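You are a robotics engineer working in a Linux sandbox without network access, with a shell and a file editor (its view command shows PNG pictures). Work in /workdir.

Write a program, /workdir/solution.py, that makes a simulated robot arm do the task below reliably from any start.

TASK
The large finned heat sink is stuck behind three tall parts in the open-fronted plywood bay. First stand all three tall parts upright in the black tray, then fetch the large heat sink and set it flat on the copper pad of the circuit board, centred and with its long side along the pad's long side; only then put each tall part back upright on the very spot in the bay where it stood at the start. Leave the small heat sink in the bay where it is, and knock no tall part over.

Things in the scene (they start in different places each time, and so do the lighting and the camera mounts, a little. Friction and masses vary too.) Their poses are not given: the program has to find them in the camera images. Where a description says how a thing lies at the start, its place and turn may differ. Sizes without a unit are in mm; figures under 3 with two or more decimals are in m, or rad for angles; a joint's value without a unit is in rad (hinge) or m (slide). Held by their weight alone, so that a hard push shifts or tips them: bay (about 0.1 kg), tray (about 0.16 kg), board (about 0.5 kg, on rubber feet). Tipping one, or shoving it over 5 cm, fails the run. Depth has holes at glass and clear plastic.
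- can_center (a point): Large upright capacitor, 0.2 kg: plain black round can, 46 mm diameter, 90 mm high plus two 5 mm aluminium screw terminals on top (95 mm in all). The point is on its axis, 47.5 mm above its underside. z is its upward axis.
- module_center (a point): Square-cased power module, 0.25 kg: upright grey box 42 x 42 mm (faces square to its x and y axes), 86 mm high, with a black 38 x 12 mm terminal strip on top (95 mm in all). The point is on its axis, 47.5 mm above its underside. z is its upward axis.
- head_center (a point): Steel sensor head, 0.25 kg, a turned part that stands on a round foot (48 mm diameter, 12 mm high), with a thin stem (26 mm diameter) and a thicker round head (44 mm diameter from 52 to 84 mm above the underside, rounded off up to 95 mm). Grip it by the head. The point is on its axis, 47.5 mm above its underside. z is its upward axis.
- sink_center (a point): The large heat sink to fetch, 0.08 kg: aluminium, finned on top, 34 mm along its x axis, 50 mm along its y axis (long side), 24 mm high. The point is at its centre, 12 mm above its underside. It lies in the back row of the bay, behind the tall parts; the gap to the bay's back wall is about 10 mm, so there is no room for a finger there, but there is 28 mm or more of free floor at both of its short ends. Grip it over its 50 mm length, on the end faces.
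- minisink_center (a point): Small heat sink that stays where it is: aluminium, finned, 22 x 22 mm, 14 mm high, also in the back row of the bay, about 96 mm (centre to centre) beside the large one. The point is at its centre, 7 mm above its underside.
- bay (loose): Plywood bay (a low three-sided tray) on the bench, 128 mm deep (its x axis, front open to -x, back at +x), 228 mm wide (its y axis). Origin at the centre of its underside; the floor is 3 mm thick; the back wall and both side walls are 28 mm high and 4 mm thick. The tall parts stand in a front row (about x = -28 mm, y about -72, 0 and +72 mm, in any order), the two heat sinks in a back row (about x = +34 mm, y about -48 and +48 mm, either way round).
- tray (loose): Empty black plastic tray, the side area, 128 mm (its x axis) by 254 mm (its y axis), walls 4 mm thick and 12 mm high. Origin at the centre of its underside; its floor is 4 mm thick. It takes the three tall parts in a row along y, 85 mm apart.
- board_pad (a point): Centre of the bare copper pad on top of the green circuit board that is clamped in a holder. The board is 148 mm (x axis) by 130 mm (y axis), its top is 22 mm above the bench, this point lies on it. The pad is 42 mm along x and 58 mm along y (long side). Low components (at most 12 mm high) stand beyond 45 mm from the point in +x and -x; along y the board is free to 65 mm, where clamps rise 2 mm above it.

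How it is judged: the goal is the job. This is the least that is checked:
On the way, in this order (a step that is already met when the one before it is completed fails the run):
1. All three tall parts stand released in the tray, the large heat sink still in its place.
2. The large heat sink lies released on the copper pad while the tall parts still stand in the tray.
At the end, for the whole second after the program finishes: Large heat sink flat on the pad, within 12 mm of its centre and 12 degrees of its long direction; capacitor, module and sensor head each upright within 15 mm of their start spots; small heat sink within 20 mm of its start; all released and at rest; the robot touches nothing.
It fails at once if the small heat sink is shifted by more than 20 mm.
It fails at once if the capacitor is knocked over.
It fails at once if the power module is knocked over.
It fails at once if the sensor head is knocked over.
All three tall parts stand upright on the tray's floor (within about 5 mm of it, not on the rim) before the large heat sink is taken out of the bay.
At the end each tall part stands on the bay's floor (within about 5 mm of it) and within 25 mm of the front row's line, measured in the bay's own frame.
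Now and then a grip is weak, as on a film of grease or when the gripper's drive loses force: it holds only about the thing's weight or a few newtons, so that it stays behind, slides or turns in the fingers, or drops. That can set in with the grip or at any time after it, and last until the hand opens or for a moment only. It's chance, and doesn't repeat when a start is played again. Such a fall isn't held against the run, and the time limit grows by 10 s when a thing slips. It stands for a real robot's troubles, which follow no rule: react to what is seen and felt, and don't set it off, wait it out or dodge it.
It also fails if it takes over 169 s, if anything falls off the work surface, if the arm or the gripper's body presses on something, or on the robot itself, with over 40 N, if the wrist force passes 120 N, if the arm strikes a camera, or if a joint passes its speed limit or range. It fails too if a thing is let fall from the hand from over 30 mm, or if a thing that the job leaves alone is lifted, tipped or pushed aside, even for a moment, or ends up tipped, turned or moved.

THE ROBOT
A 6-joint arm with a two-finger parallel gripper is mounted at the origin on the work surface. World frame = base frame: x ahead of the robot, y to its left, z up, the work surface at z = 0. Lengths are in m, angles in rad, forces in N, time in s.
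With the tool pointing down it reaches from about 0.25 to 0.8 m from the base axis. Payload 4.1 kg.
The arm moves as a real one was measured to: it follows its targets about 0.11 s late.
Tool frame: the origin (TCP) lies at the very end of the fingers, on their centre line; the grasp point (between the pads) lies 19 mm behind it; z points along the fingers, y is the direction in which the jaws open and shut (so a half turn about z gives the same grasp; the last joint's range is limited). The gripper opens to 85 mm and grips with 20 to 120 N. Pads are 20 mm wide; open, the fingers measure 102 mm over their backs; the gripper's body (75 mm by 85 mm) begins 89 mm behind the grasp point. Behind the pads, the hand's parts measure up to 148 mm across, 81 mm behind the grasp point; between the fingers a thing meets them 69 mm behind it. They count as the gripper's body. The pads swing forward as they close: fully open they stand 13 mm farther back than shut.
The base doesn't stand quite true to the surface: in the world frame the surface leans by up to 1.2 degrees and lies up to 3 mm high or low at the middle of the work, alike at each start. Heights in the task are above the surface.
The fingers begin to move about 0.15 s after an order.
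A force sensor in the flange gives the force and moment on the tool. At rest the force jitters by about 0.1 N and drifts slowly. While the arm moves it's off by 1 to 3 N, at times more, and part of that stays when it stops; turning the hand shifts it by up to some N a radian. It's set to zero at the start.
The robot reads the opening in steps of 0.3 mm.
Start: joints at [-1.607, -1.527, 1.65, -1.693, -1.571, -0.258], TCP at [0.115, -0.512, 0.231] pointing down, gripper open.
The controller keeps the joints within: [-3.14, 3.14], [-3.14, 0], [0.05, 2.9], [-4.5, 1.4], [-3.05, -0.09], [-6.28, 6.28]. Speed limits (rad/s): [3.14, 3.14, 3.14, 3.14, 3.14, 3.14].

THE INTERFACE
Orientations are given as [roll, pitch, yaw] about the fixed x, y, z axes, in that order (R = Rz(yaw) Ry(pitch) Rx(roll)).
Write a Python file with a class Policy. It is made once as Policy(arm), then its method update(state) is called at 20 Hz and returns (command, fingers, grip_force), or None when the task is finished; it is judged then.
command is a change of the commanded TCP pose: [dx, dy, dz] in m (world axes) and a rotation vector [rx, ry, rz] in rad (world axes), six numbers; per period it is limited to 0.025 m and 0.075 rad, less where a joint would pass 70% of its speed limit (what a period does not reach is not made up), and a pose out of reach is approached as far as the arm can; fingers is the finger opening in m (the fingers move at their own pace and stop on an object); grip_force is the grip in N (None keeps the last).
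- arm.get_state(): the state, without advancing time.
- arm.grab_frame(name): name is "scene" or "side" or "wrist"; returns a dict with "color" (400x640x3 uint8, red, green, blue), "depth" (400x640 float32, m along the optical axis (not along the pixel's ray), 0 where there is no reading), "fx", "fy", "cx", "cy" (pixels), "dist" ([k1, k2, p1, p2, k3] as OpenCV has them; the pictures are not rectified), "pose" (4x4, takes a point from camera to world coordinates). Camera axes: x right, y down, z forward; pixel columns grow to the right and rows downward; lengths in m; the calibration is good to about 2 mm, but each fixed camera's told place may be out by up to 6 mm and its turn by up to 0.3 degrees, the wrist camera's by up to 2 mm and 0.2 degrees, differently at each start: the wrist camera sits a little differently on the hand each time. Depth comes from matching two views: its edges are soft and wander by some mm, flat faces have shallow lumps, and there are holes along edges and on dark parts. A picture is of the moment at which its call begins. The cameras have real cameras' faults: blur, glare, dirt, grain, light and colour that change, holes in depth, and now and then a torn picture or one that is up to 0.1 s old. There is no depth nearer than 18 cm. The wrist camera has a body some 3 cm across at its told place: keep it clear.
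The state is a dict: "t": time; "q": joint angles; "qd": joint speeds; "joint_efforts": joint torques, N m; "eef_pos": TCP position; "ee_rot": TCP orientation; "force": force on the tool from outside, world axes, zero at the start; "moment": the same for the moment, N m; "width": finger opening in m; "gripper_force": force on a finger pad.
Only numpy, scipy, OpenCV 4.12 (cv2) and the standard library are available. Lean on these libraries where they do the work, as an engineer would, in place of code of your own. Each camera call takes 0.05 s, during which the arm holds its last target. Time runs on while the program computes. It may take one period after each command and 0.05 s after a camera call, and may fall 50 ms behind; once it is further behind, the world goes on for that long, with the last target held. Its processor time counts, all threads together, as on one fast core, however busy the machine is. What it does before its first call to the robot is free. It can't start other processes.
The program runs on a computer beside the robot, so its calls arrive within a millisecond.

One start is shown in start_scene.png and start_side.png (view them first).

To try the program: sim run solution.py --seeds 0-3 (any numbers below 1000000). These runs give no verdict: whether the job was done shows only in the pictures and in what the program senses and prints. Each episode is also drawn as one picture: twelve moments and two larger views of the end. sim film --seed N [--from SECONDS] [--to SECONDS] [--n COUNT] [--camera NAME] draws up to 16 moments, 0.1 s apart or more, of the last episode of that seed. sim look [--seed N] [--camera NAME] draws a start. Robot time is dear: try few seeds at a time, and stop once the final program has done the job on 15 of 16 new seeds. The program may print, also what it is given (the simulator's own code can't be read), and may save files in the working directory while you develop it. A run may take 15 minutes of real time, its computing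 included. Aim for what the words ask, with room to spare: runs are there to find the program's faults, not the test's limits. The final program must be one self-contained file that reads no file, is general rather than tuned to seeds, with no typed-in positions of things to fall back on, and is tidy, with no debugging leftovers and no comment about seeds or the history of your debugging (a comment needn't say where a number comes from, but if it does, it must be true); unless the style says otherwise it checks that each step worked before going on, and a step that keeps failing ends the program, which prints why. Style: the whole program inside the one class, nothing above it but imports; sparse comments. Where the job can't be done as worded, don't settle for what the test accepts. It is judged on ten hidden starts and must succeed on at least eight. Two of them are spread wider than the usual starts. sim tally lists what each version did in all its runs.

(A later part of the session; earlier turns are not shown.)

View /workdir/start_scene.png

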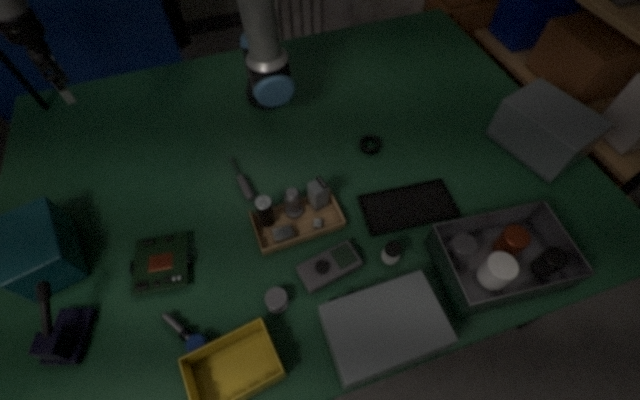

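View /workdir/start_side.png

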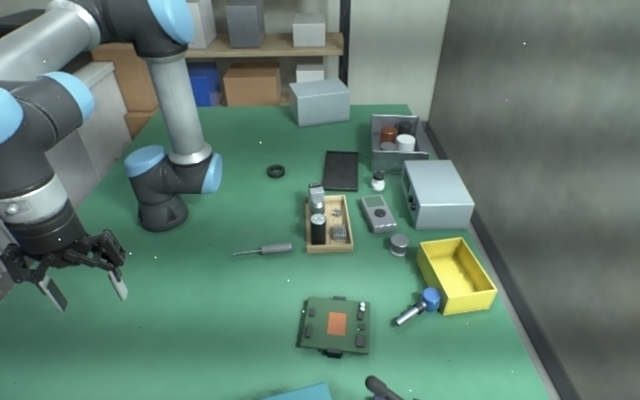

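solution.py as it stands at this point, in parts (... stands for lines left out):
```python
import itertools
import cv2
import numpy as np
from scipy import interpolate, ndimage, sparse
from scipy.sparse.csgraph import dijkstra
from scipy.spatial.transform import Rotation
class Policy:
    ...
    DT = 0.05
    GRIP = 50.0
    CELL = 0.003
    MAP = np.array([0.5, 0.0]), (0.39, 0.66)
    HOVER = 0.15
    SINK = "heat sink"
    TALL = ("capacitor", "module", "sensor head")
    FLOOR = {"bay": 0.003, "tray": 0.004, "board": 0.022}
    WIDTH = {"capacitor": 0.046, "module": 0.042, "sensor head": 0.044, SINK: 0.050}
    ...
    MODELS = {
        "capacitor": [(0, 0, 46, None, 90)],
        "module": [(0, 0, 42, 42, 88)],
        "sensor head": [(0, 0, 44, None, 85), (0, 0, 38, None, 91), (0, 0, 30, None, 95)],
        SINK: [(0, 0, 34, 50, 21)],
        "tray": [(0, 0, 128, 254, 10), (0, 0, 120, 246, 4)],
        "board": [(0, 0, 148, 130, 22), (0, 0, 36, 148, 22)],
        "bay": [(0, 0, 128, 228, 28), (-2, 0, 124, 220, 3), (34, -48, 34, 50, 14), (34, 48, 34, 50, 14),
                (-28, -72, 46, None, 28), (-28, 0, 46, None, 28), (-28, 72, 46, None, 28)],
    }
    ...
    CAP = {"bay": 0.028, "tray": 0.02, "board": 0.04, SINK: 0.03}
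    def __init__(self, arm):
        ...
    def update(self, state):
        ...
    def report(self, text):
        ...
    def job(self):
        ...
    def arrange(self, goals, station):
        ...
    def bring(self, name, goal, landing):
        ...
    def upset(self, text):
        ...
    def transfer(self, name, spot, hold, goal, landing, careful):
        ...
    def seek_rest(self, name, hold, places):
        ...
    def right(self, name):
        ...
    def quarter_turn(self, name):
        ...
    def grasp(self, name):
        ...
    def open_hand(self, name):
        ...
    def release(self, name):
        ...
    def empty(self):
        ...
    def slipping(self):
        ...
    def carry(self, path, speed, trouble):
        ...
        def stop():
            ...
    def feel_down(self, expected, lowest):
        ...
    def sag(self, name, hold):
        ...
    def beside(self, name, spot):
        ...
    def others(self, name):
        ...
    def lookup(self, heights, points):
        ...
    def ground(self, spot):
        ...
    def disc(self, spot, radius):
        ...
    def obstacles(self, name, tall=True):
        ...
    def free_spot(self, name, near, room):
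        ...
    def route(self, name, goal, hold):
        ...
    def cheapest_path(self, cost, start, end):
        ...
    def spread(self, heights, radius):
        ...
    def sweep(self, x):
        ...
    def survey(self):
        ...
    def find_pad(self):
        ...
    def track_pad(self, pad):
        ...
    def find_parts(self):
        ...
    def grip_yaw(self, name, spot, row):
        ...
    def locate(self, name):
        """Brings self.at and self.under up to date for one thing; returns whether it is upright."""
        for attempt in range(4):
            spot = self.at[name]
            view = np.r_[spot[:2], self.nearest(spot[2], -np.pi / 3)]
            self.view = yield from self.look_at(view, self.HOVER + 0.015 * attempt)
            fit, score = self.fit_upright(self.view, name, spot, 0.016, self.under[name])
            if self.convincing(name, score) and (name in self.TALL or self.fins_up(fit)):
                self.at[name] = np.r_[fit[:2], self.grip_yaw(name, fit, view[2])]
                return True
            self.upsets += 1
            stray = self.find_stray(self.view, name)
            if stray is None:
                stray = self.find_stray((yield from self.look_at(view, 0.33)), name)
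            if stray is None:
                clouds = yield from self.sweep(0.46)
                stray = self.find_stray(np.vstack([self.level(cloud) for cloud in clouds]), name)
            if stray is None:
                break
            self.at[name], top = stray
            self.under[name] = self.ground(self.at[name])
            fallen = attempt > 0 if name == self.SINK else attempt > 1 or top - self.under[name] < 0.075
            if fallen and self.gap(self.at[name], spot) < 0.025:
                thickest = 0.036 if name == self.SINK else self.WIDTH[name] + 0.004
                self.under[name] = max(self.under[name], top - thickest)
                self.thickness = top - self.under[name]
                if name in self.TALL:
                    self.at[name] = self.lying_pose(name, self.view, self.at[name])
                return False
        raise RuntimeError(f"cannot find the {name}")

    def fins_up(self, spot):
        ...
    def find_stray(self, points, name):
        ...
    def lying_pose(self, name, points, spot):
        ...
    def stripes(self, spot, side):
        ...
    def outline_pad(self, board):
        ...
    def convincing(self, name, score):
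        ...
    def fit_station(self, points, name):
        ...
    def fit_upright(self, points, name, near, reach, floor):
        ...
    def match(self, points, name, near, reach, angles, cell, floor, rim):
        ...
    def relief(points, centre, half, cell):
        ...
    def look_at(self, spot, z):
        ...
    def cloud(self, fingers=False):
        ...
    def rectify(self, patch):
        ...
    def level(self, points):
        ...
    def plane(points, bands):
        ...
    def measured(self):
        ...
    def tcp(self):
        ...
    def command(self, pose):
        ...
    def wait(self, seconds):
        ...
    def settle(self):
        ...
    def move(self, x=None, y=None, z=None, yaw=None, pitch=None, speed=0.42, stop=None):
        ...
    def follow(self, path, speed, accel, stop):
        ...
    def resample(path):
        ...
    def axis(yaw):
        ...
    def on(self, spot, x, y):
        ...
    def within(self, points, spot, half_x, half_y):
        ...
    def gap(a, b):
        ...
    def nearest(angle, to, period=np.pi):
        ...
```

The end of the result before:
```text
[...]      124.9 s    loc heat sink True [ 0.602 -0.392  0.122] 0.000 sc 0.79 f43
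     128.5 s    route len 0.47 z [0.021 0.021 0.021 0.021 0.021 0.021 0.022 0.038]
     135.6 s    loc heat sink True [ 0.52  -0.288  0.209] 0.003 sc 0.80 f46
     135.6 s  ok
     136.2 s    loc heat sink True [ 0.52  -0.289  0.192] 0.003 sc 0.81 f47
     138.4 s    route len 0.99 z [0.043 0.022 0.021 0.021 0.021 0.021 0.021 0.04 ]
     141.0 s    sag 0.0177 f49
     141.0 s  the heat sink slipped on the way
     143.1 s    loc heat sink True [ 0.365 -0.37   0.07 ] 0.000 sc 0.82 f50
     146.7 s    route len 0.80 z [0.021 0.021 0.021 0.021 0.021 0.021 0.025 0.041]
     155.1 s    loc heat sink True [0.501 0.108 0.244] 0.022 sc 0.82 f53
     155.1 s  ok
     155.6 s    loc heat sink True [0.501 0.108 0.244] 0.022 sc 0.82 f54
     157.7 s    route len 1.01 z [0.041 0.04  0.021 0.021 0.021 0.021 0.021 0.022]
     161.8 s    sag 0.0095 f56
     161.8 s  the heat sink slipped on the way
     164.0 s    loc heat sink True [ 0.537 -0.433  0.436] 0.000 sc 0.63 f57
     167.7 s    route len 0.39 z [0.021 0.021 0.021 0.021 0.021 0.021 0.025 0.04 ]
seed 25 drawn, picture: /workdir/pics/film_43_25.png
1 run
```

```bash
cd /workdir; python3 - <<'E'
s=open('solution.py').read()
a='''            fit, score = self.fit_upright(self.view, name, spot, 0.016, self.under[name])
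'''
assert a in s
s=s.replace(a,a+'''            if self.gap(fit, spot) > 0.012:
                fit, score = self.fit_upright(self.view, name, fit, 0.016, self.under[name])
''')
open('solution.py','w').write(s)
E
sed -n 325,530p solution.py; sim run solution.py --seeds 200-203
```

```text
        for other in self.others(name):
            spot = self.at[other]
            near = self.disc(spot, min(room, self.gap(spot, start) - 0.005, self.gap(spot, goal) - 0.005))
            need[near] = np.maximum(need[near], self.under[other] + 0.095)

        path = np.linspace(start, goal[:2], 200)
        if self.gap(start, goal) > 0.05 and self.lookup(need, path).max() > least + 0.005:
            cost = 1 + 400 * (need + self.spread(need, 0.015) - 2 * least)
            reach = np.linalg.norm(self.grid, axis=2)
            cost[(reach < 0.29) | (reach > 0.72)] += 100
            path = self.cheapest_path(cost, start, goal[:2])
        tops = self.lookup(need, path)
        if name == self.SINK:
            blend = min(0.025 / max(self.gap(path[0], path[1]), 1e-6), 100)
            tops = ndimage.gaussian_filter1d(ndimage.maximum_filter1d(tops, int(5 * blend) + 1), blend)
        else:
            tops[:] = tops.max()
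        yaws = np.linspace(self.pose[3], self.nearest(goal[2], self.pose[3]), len(path))
        return np.c_[path, tops + clearance + hold, yaws, np.zeros(len(path))]

    def cheapest_path(self, cost, start, end):
        cost, places = cost[::3, ::3], self.grid[::3, ::3].reshape(-1, 2)
        nodes = np.arange(cost.size).reshape(cost.shape)[2:-2, 2:-2].ravel()
        steps = np.array([(0, 1), (1, 0), (1, 1), (1, -1), (1, 2), (2, 1), (1, -2), (2, -1)]) @ (cost.shape[1], 1)
        tails, heads = np.repeat(nodes, len(steps)), (nodes[:, None] + steps).ravel()
        weights = np.linalg.norm(places[tails] - places[heads], axis=1) * (cost.flat[tails] + cost.flat[heads])
        graph = sparse.csr_matrix((weights, (tails, heads)), (cost.size, cost.size))
        node, last = (nodes[np.argmin(np.linalg.norm(places[nodes] - point, axis=1))] for point in (start, end))
        onward = dijkstra(graph, directed=False, indices=last, return_predecessors=True)[1]
        corners = [start]
        while (node := onward[node]) not in (last, -9999):
            corners.append(places[node])
        path = self.resample([*corners, end])
        padded = np.pad(path, ((199, 199), (0, 0)), "reflect", reflect_type="odd")
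        blend = min(0.022 / self.gap(path[0], path[1]), 45)
        return self.resample(ndimage.gaussian_filter1d(padded, blend, axis=0)[199:-199])

    def spread(self, heights, radius):
        size = 2 * round(radius / self.CELL) + 1
        return cv2.dilate(heights, cv2.getStructuringElement(cv2.MORPH_ELLIPSE, (size, size)))

    # ---- Finding things

    def sweep(self, x):
        clouds = []
        for y in np.linspace(-0.39, 0.45, 5)[::1 if self.pose[1] < 0 else -1]:
            yield from self.move(x, y, 0.33, -np.pi / 2)
            yield from self.settle()
            clouds.append(self.cloud())
        return clouds

    def survey(self):
        self.sent = self.measured()
        self.pose = np.r_[self.state["eef_pos"], self.state["ee_rot"][2], 0]
        clouds = yield from self.sweep(0.46)
        a, b, c = self.plane(np.vstack(clouds), (0.02, 0.008, 0.004, 0.003, 0.002, 0.002))
        self.tilt = Rotation.align_vectors([[-a, -b, 1]], [[0, 0, 1]])[0]
        self.origin = np.array([0, 0, c])
        self.pose[:3] = self.tcp()
        for last_try in (False, True):
            points = np.vstack([self.level(cloud) for cloud in clouds])
            fits = {name: self.fit_station(points, name) for name in self.FLOOR}
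            missing = [name for name, (_, score) in fits.items() if not self.convincing(name, score)]
            if not missing:
                break
            if last_try:
                raise RuntimeError(f"cannot find the {' or the '.join(missing)}")
            clouds += yield from self.sweep(0.54)
        self.station = {name: spot for name, (spot, _) in fits.items()}
        heights, corner = self.relief(points, *self.MAP, self.CELL)
        self.bench = np.maximum(heights, 0)
        self.grid = corner + np.moveaxis(np.indices(heights.shape), 0, -1) * self.CELL

    def find_pad(self):
        board = self.station["board"]
        for shift in (0, 0.07, -0.07):
            yield from self.look_at(np.r_[board[:2] + [shift, 0], -np.pi / 2], 0.17)
            pad = self.outline_pad(board)
            if pad is not None:
                return pad
        self.report("the copper does not stand out, so the pad is taken from the board's outline")
        return board

    def track_pad(self, pad):
        """The pad's spot, corrected from the last view if the board has been nudged."""
        board, score = self.match(self.view, "board", pad, 0.05, pad[2] + np.linspace(-0.2, 0.2, 21), 0.002, 0.0, 0.008)
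        nudged = self.gap(board, pad) > 0.006 or abs(board[2] - pad[2]) > 0.07
        return board if nudged and self.convincing("board", score) else pad

    def find_parts(self):
        bay, floor = self.station["bay"], self.FLOOR["bay"]
        for shift in (0, 0.03, -0.03):
            points = yield from self.look_at(np.r_[self.on(bay, 0, shift), self.nearest(bay[2], 0)], 0.19)
            fits = [{name: self.fit_upright(points, name, self.on(bay, -0.028, y), 0.022, floor) for name in self.TALL}
                    for y in (-0.072, 0, 0.072)]
            rows = [{name: fit[name] for name, fit in zip(order, fits)} for order in itertools.permutations(self.TALL)]
            found = max(rows, key=lambda row: sum(score for _, score in row.values()))
            found[self.SINK] = max((self.fit_upright(points, self.SINK, self.on(bay, 0.034, y), 0.02, floor)
                                    for y in (-0.048, 0.048)), key=lambda fit: fit[1])
            if all(self.convincing(name, score) for name, (_, score) in found.items()):
                break
        else:
            raise RuntimeError("cannot make out the parts in the bay")
        for name, (spot, _) in found.items():
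            self.at[name], self.under[name] = spot, floor
            self.bench[self.disc(spot, 0.04)] = floor
        inside = self.within(self.grid, np.r_[self.on(bay, -0.01, 0), bay[2]], 0.068, 0.108)
        self.bench[self.within(self.grid, bay, 0.064, 0.114) & ~inside] = 0.028
        for name in self.at:
            self.at[name][2] = self.grip_yaw(name, self.at[name], bay[2] + np.pi / 2)

    def grip_yaw(self, name, spot, row):
        """The hand's yaw for an upright thing: the jaws keep out of the row that its neighbours form."""
        if name == self.SINK:
            return self.nearest(spot[2], -np.pi / 8)
        offset = min((self.at[other][:2] - spot[:2] for other in self.others(name)), key=np.linalg.norm)
        if np.linalg.norm(offset) < 0.11:
            row = np.arctan2(offset[1], offset[0])
        return self.nearest(self.nearest(spot[2], row, np.pi / 2) if name == "module" else row, -np.pi / 2)

    def locate(self, name):
        """Brings self.at and self.under up to date for one thing; returns whether it is upright."""
        for attempt in range(4):
            spot = self.at[name]
            view = np.r_[spot[:2], self.nearest(spot[2], -np.pi / 3)]
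            self.view = yield from self.look_at(view, self.HOVER + 0.015 * attempt)
            fit, score = self.fit_upright(self.view, name, spot, 0.016, self.under[name])
            if self.gap(fit, spot) > 0.012:
                fit, score = self.fit_upright(self.view, name, fit, 0.016, self.under[name])
            if self.convincing(name, score) and (name in self.TALL or self.fins_up(fit)):
                self.at[name] = np.r_[fit[:2], self.grip_yaw(name, fit, view[2])]
                return True
            self.upsets += 1
            stray = self.find_stray(self.view, name)
            if stray is None:
                stray = self.find_stray((yield from self.look_at(view, 0.33)), name)
            if stray is None:
                clouds = yield from self.sweep(0.46)
                stray = self.find_stray(np.vstack([self.level(cloud) for cloud in clouds]), name)
            if stray is None:
                break
            self.at[name], top = stray
            self.under[name] = self.ground(self.at[name])
            fallen = attempt > 0 if name == self.SINK else attempt > 1 or top - self.under[name] < 0.075
            if fallen and self.gap(self.at[name], spot) < 0.025:
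                thickest = 0.036 if name == self.SINK else self.WIDTH[name] + 0.004
                self.under[name] = max(self.under[name], top - thickest)
                self.thickness = top - self.under[name]
                if name in self.TALL:
                    self.at[name] = self.lying_pose(name, self.view, self.at[name])
                return False
        raise RuntimeError(f"cannot find the {name}")

    def fins_up(self, spot):
        heights = self.view[self.within(self.view, spot, 0.009, 0.02), 2] - self.under[self.SINK]
        if len(heights) < 50:
            return False
        grooves, top = np.percentile(heights, (10, 90))
        return top < 0.029 and top - grooves > 0.006

    def find_stray(self, points, name):
        """The nearest new lump of about the right size on the height map, and the height of its top."""
        heights = self.relief(points, *self.MAP, self.CELL)[0]
        known = self.obstacles(name)
        new = (heights > known + 0.012) & (heights > self.spread(known, 0.006) + 0.004) & (heights < 0.14)
        labels, count = ndimage.label(ndimage.binary_opening(ndimage.binary_closing(new, iterations=2), iterations=2))
        lumps = []
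        for label in range(1, count + 1):
            cells = labels == label
            centre, sides, angle = cv2.minAreaRect((self.grid[cells] * 1000).astype(np.float32))
            if cells.sum() * self.CELL ** 2 > 0.0007 and min(sides) < 65 and max(sides) < 115:
                long_side = np.radians(angle) + (np.pi / 2 if sides[1] > sides[0] else 0)
                spot = np.r_[np.array(centre) / 1000, long_side + (np.pi / 2 if name == self.SINK else 0)]
                lumps.append((spot, float(np.percentile(heights[cells], 75))))
        return min(lumps, key=lambda lump: self.gap(lump[0], self.at[name]), default=None)

    def lying_pose(self, name, points, spot):
        """Turns the yaw of a lying tall part so that it points from its top to its underside."""
        points = points[self.within(points, spot, 0.06, 0.026) & (points[:, 2] > self.under[name] + 0.006)]
        if len(points) < 200:
            raise RuntimeError(f"cannot see how the {name} lies")
        along = (points[:, :2] - spot[:2]) @ self.axis(spot[2])
        section = np.c_[(points[:, :2] - spot[:2]) @ self.axis(spot[2] + np.pi / 2),
                        points[:, 2] - self.under[name] - self.thickness / 2]
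        if name == "sensor head":
            # The stem lies towards the underside.
            flip = along[(np.linalg.norm(section, axis=1) < 0.017) & (abs(along) < 0.035)].sum() < 0
        else:
            # The underside ends in a wide flat, the top only in its terminals.
            ends = [section[way * along > np.percentile(way * along, 99.7) - 0.0025] for way in (1, -1)]
            ahead, behind = (np.linalg.det(np.cov(end.T)) for end in ends)
            flip = behind > ahead
        return spot + [0, 0, np.pi * flip]

    def stripes(self, spot, side):
        """How striped one flank of the sink is in the last picture, if it lies on its side."""
        face = [[np.r_[self.on(spot, 0.012 * side, y), z] for y in np.linspace(-0.018, 0.018, 30)]
                for z in np.linspace(0.008, 0.026, 16)]
        grey = cv2.cvtColor(self.rectify(np.array(face)), cv2.COLOR_RGB2GRAY).astype(float)
        return np.percentile(abs(np.diff(grey, 2, axis=0)), 70)

    def outline_pad(self, board):
        """Outlines the copper on the board's top, seen at 1 mm a pixel."""
        half = 55
        across = np.arange(-half, half + 1) / 1000
        x, y = np.meshgrid(board[0] + across, board[1] + across)
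seed 200: ran (91.67 s, 1.97 s of it while the program computed)
  peaks (forces smoothed over 0.04 s; joint_speed as a share of its limit): {'wrist_N': 14.11, 'joint_speed': 0.63}
  printed:
      45.1 s  tray: sensor head (1 mm off), capacitor (1 mm off), module (1 mm off)
      59.1 s  board: heat sink (1 mm off)
      90.3 s  bay: module (1 mm off), capacitor (1 mm off), sensor head (1 mm off)
      90.3 s  done
seed 201: ran (91.23 s, 1.93 s of it while the program computed)
  peaks (forces smoothed over 0.04 s; joint_speed as a share of its limit): {'wrist_N': 13.78, 'joint_speed': 0.61}
  printed:
      43.7 s  tray: module (0 mm off), capacitor (0 mm off), sensor head (1 mm off)
      58.2 s  board: heat sink (1 mm off)
      89.9 s  bay: sensor head (1 mm off), capacitor (0 mm off), module (1 mm off)
      89.9 s  done
seed 202: ran (90.81 s, 2.06 s of it while the program computed)
  peaks (forces smoothed over 0.04 s; joint_speed as a share of its limit): {'wrist_N': 15.19, 'joint_speed': 0.61}
  printed:
      43.6 s  tray: capacitor (1 mm off), module (1 mm off), sensor head (1 mm off)
      57.7 s  board: heat sink (1 mm off)
      89.5 s  bay: sensor head (1 mm off), module (1 mm off), capacitor (1 mm off)
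      89.5 s  done
seed 203: ran (88.63 s, 2.08 s of it while the program computed)
  peaks (forces smoothed over 0.04 s; joint_speed as a share of its limit): {'wrist_N': 14.26, 'joint_speed': 0.56}
  printed:
      43.1 s  tray: capacitor (0 mm off), module (0 mm off), sensor head (1 mm off)
      56.2 s  board: heat sink (1 mm off)
      87.3 s  bay: sensor head (0 mm off), module (1 mm off), capacitor (0 mm off)
      87.3 s  done
seed 200 drawn, picture: /workdir/pics/film_47_200.png
seed 201 drawn, picture: /workdir/pics/film_47_201.png
seed 202 drawn, picture: /workdir/pics/film_47_202.png
seed 203 drawn, picture: /workdir/pics/film_47_203.png
4 run
```

```bash
cd /workdir; sim run solution.py --seeds 204-209 | grep -v printed
```

View /workdir/pics/film_47_201.png

```text
seed 204: ran (102.67 s, 2.07 s of it while the program computed)
  peaks (forces smoothed over 0.04 s; joint_speed as a share of its limit): {'wrist_N': 13.97, 'joint_speed': 0.63}
      51.2 s  tray: capacitor (1 mm off), sensor head (1 mm off), module (0 mm off)
      62.5 s  board: heat sink (1 mm off)
     101.3 s  bay: module (1 mm off), sensor head (1 mm off), capacitor (1 mm off)
     101.3 s  done
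seed 205: ran (89.89 s, 1.99 s of it while the program computed)
  peaks (forces smoothed over 0.04 s; joint_speed as a share of its limit): {'wrist_N': 15.67, 'joint_speed': 0.57}
      44.4 s  tray: capacitor (0 mm off), sensor head (1 mm off), module (1 mm off)
      56.9 s  board: heat sink (0 mm off)
      88.5 s  bay: module (1 mm off), sensor head (1 mm off), capacitor (1 mm off)
      88.5 s  done
seed 206: ran (103.18 s, 1.88 s of it while the program computed)
  peaks (forces smoothed over 0.04 s; joint_speed as a share of its limit): {'wrist_N': 17.81, 'joint_speed': 0.57}
      50.7 s  tray: capacitor (0 mm off), sensor head (1 mm off), module (0 mm off)
      62.3 s  board: heat sink (1 mm off)
     101.8 s  bay: module (0 mm off), sensor head (1 mm off), capacitor (0 mm off)
     101.8 s  done
seed 207: ran (100.34 s, 2.09 s of it while the program computed)
  peaks (forces smoothed over 0.04 s; joint_speed as a share of its limit): {'wrist_N': 17.92, 'joint_speed': 0.54}
      43.9 s  tray: module (1 mm off), sensor head (2 mm off), capacitor (1 mm off)
      48.4 s  no good grip on the heat sink
      67.3 s  board: heat sink (1 mm off)
      99.0 s  bay: capacitor (1 mm off), sensor head (2 mm off), module (2 mm off)
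      99.0 s  done
seed 208: ran (89.33 s, 2.08 s of it while the program computed)
  peaks (forces smoothed over 0.04 s; joint_speed as a share of its limit): {'wrist_N': 16.34, 'joint_speed': 0.58}
      43.4 s  tray: module (1 mm off), capacitor (1 mm off), sensor head (1 mm off)
      57.0 s  board: heat sink (2 mm off)
      88.0 s  bay: sensor head (1 mm off), capacitor (1 mm off), module (1 mm off)
      88.0 s  done
seed 209: ran (103.05 s, 2.15 s of it while the program computed)
  peaks (forces smoothed over 0.04 s; joint_speed as a share of its limit): {'wrist_N': 17.71, 'joint_speed': 0.36}
      51.3 s  tray: module (1 mm off), sensor head (1 mm off), capacitor (0 mm off)
      62.7 s  board: heat sink (1 mm off)
     101.7 s  bay: capacitor (0 mm off), sensor head (0 mm off), module (0 mm off)
     101.7 s  done
seed 204 drawn, picture: /workdir/pics/film_53_204.png
seed 205 drawn, picture: /workdir/pics/film_53_205.png
seed 206 drawn, picture: /workdir/pics/film_53_206.png
seed 207 drawn, picture: /workdir/pics/film_53_207.png
seed 208 drawn, picture: /workdir/pics/film_53_208.png
seed 209 drawn, picture: /workdir/pics/film_53_209.png
6 run
```

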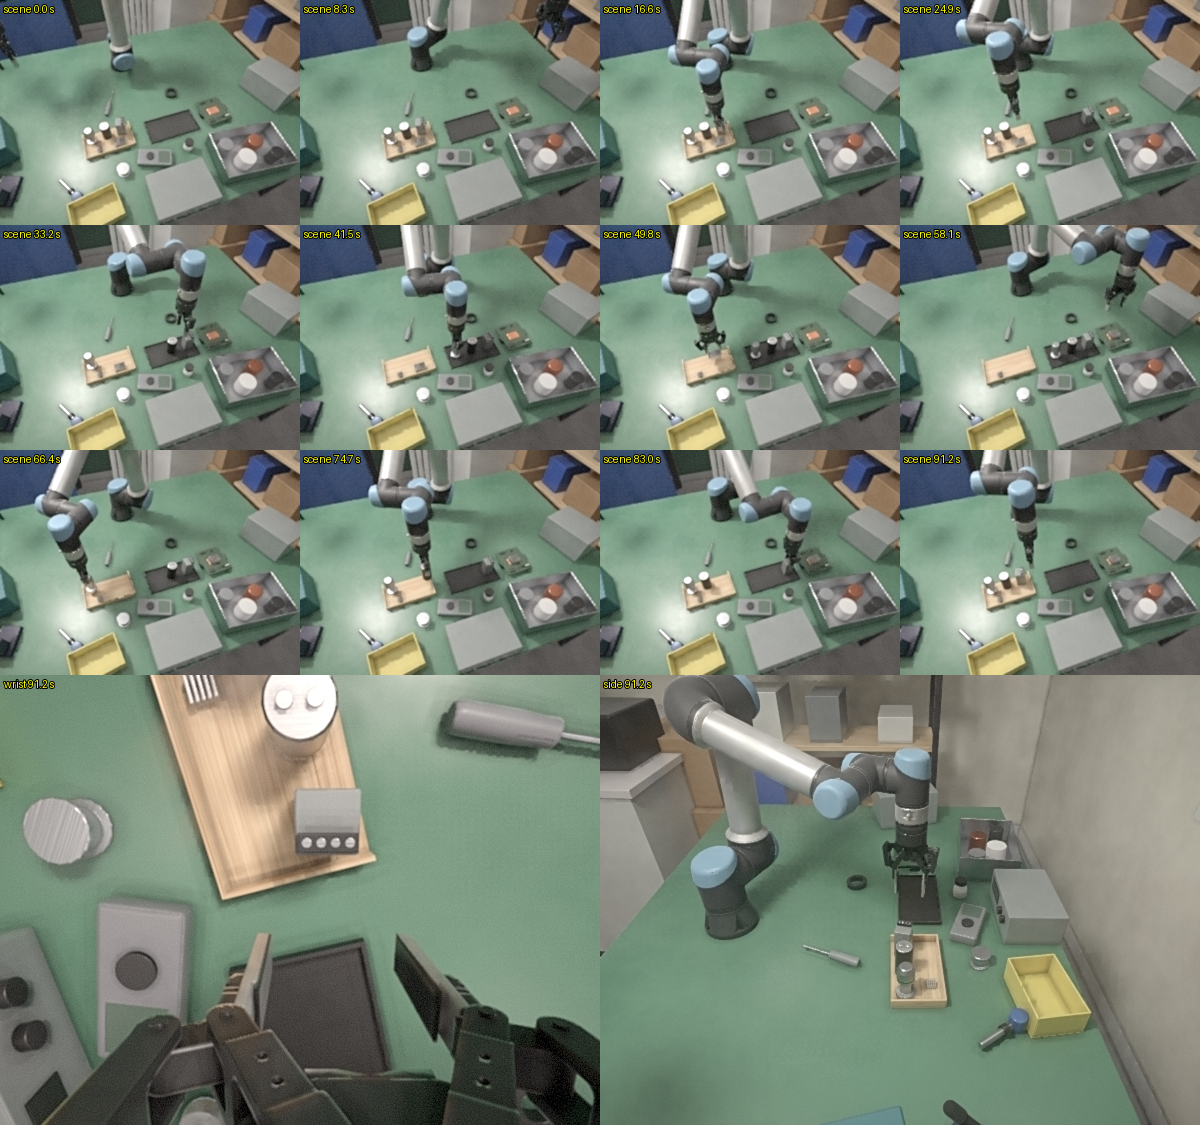

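```bash
cd /workdir; sim run solution.py --seeds 210-215 | grep -v printed; sim tally solution.py | tail -30; python3 - <<'E'
import cv2,glob,numpy as np
T=[]
for s in range(200,216):
    im=cv2.imread(glob.glob(f'pics/film_*_{s}.png')[0])
    t=np.hstack([im[60:215,40:290],im[510:665,940:1190]]);t=cv2.resize(t,None,fx=1.25,fy=1.25,interpolation=cv2.INTER_CUBIC);cv2.putText(t,str(s),(3,15),0,.5,(0,255,255));T.append(t)
T+= [T[0]*0]*2
cv2.imwrite('v.png',np.vstack([np.hstack(T[i:i+3]) for i in range(0,18,3)]))
E
```

View /workdir/v.png

```text
seed 210: ran (105.7 s, 2.1 s of it while the program computed)
  peaks (forces smoothed over 0.04 s; joint_speed as a share of its limit): {'wrist_N': 18.68, 'joint_speed': 0.64}
      50.5 s  tray: capacitor (1 mm off), module (1 mm off), sensor head (1 mm off)
      65.1 s  board: heat sink (1 mm off)
     104.3 s  bay: sensor head (1 mm off), module (1 mm off), capacitor (1 mm off)
     104.3 s  done
seed 211: ran (90.52 s, 2.08 s of it while the program computed)
  peaks (forces smoothed over 0.04 s; joint_speed as a share of its limit): {'wrist_N': 11.89, 'joint_speed': 0.59}
      44.8 s  tray: module (0 mm off), capacitor (0 mm off), sensor head (0 mm off)
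      58.7 s  board: heat sink (1 mm off)
      89.2 s  bay: sensor head (1 mm off), capacitor (1 mm off), module (0 mm off)
      89.2 s  done
seed 212: ran (92.07 s, 2.17 s of it while the program computed)
  peaks (forces smoothed over 0.04 s; joint_speed as a share of its limit): {'wrist_N': 14.07, 'joint_speed': 0.57}
      44.6 s  tray: module (1 mm off), capacitor (1 mm off), sensor head (1 mm off)
      58.5 s  board: heat sink (1 mm off)
      90.7 s  bay: sensor head (1 mm off), capacitor (1 mm off), module (1 mm off)
      90.7 s  done
seed 213: ran (88.41 s, 2.11 s of it while the program computed)
  peaks (forces smoothed over 0.04 s; joint_speed as a share of its limit): {'wrist_N': 17.86, 'joint_speed': 0.56}
      45.0 s  tray: capacitor (1 mm off), sensor head (1 mm off), module (0 mm off)
      54.8 s  board: heat sink (1 mm off)
      87.1 s  bay: module (0 mm off), sensor head (0 mm off), capacitor (0 mm off)
      87.1 s  done
seed 214: ran (86.96 s, 2.01 s of it while the program computed)
  peaks (forces smoothed over 0.04 s; joint_speed as a share of its limit): {'wrist_N': 12.74, 'joint_speed': 0.59}
      42.8 s  tray: sensor head (0 mm off), capacitor (1 mm off), module (1 mm off)
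      54.6 s  board: heat sink (2 mm off)
      85.6 s  bay: module (1 mm off), capacitor (1 mm off), sensor head (1 mm off)
      85.6 s  done
seed 215: ran (92.03 s, 1.83 s of it while the program computed)
  peaks (forces smoothed over 0.04 s; joint_speed as a share of its limit): {'wrist_N': 13.08, 'joint_speed': 0.57}
      45.1 s  tray: sensor head (0 mm off), module (1 mm off), capacitor (0 mm off)
      59.6 s  board: heat sink (1 mm off)
      90.7 s  bay: capacitor (1 mm off), module (1 mm off), sensor head (0 mm off)
      90.7 s  done
seed 210 drawn, picture: /workdir/pics/film_59_210.png
seed 211 drawn, picture: /workdir/pics/film_59_211.png
seed 212 drawn, picture: /workdir/pics/film_59_212.png
seed 213 drawn, picture: /workdir/pics/film_59_213.png
seed 214 drawn, picture: /workdir/pics/film_59_214.png
seed 215 drawn, picture: /workdir/pics/film_59_215.png
6 run
versions 1-12: 27 runs
version 13, dev.py: 1 runs, on seeds 18; peak wrist force 16 N, highest fall 15 mm, largest shift of a thing to be left alone 3 mm
version 14, solution.py: 4 runs, on seeds 100-103; peak wrist force 21 N, highest fall 0 mm, largest shift of a thing to be left alone 3 mm
version 15, dev.py: 3 runs, on seeds 101-103; peak wrist force 16 N, highest fall 0 mm, largest shift of a thing to be left alone 308 mm
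version 16, dev.py: 1 runs, on seeds 19; peak wrist force 56 N, highest fall 25 mm, largest shift of a thing to be left alone 354 mm
version 17, dev.py: 1 runs, on seeds 20; peak wrist force 68 N, highest fall 45 mm, largest shift of a thing to be left alone 317 mm
version 18, dev.py: 1 runs, on seeds 19; peak wrist force 35 N, highest fall 21 mm, largest shift of a thing to be left alone 312 mm
version 19, dev.py: 1 runs, on seeds 21; peak wrist force 53 N, highest fall 27 mm, largest shift of a thing to be left alone 304 mm
version 20, dev.py: 1 runs, on seeds 22; peak wrist force 16 N, highest fall 0 mm, largest shift of a thing to be left alone 306 mm
version 21, dev.py: 1 runs, on seeds 23; peak wrist force 14 N, highest fall 0 mm, largest shift of a thing to be left alone 608 mm
version 22, dev.py: 1 runs, on seeds 24; peak wrist force 20 N, highest fall 0 mm, largest shift of a thing to be left alone 609 mm
version 23, dev.py: 1 runs, on seeds 25; peak wrist force 21 N, highest fall 24 mm, largest shift of a thing to be left alone 619 mm
version 24, solution.py as it stands: 16 runs, on seeds 200-215; peak wrist force 19 N, highest fall 0 mm, largest shift of a thing to be left alone 5 mm
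```

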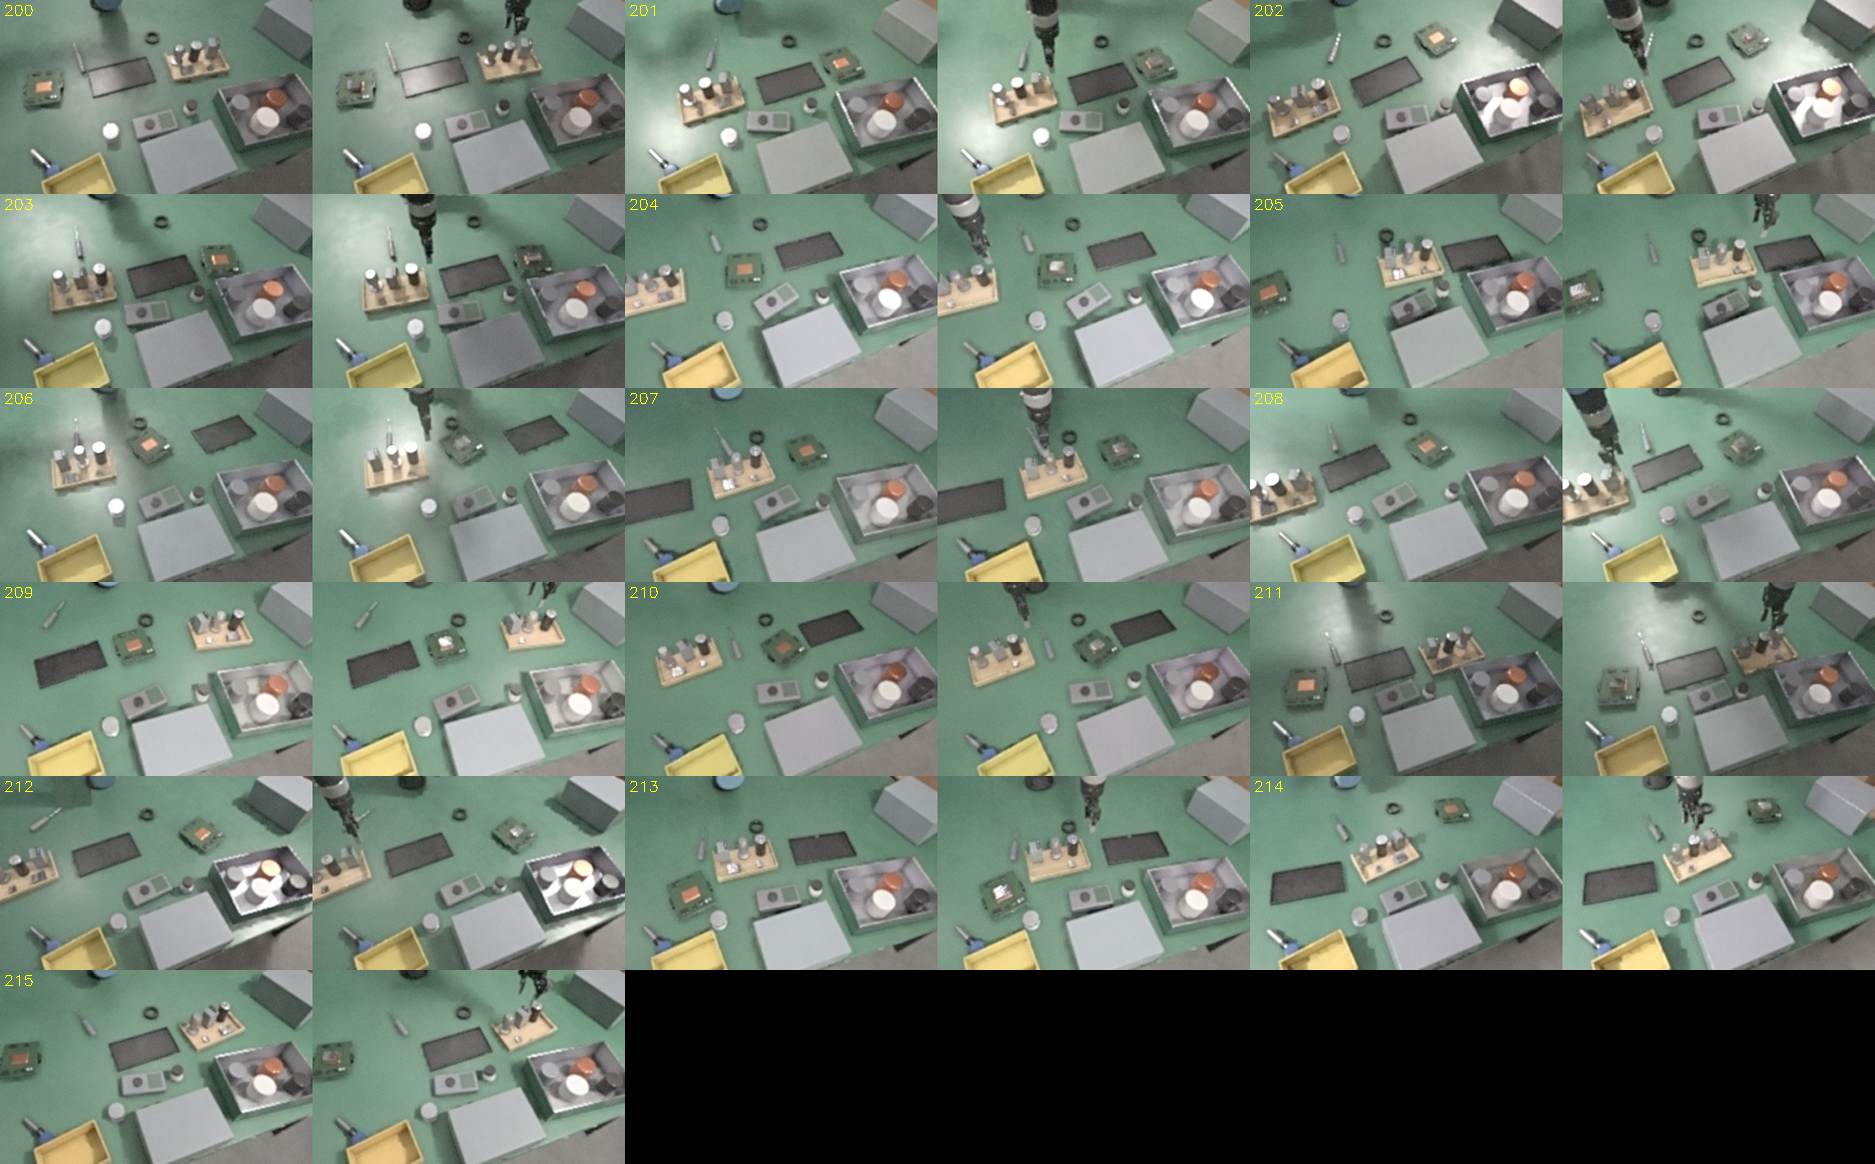

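```bash
cd /workdir; mkdir -p dev_files; mv data probe.py per.py off*.py show.py crop.py anom.py tail*.py stress*.py dev.py v1.py v2.py *.sh v.png v1.png dev_files/; rm -rf __pycache__; python3 - <<'E'
import ast,re
s=open('solution.py').read();t=ast.parse(s)
print([type(n).__name__ for n in t.body],len(s.splitlines()))
print('unused:',[f.name for f in t.body[-1].body if isinstance(f,ast.FunctionDef) and not re.search(r'self\.'+f.name+r'\b',s)])
print(re.findall(r'seed|open\(|pickle|debug',s))
E
sim tally solution.py | tail -1; ls
```

```text
['Import', 'Import', 'Import', 'ImportFrom', 'ImportFrom', 'ImportFrom', 'ClassDef'] 724
unused: ['__init__', 'update']
[]
version 24, solution.py as it stands: 16 runs, on seeds 200-215; peak wrist force 19 N, highest fall 0 mm, largest shift of a thing to be left alone 5 mm
dev_files
pics
solution.py
start_scene.png
start_side.png
```

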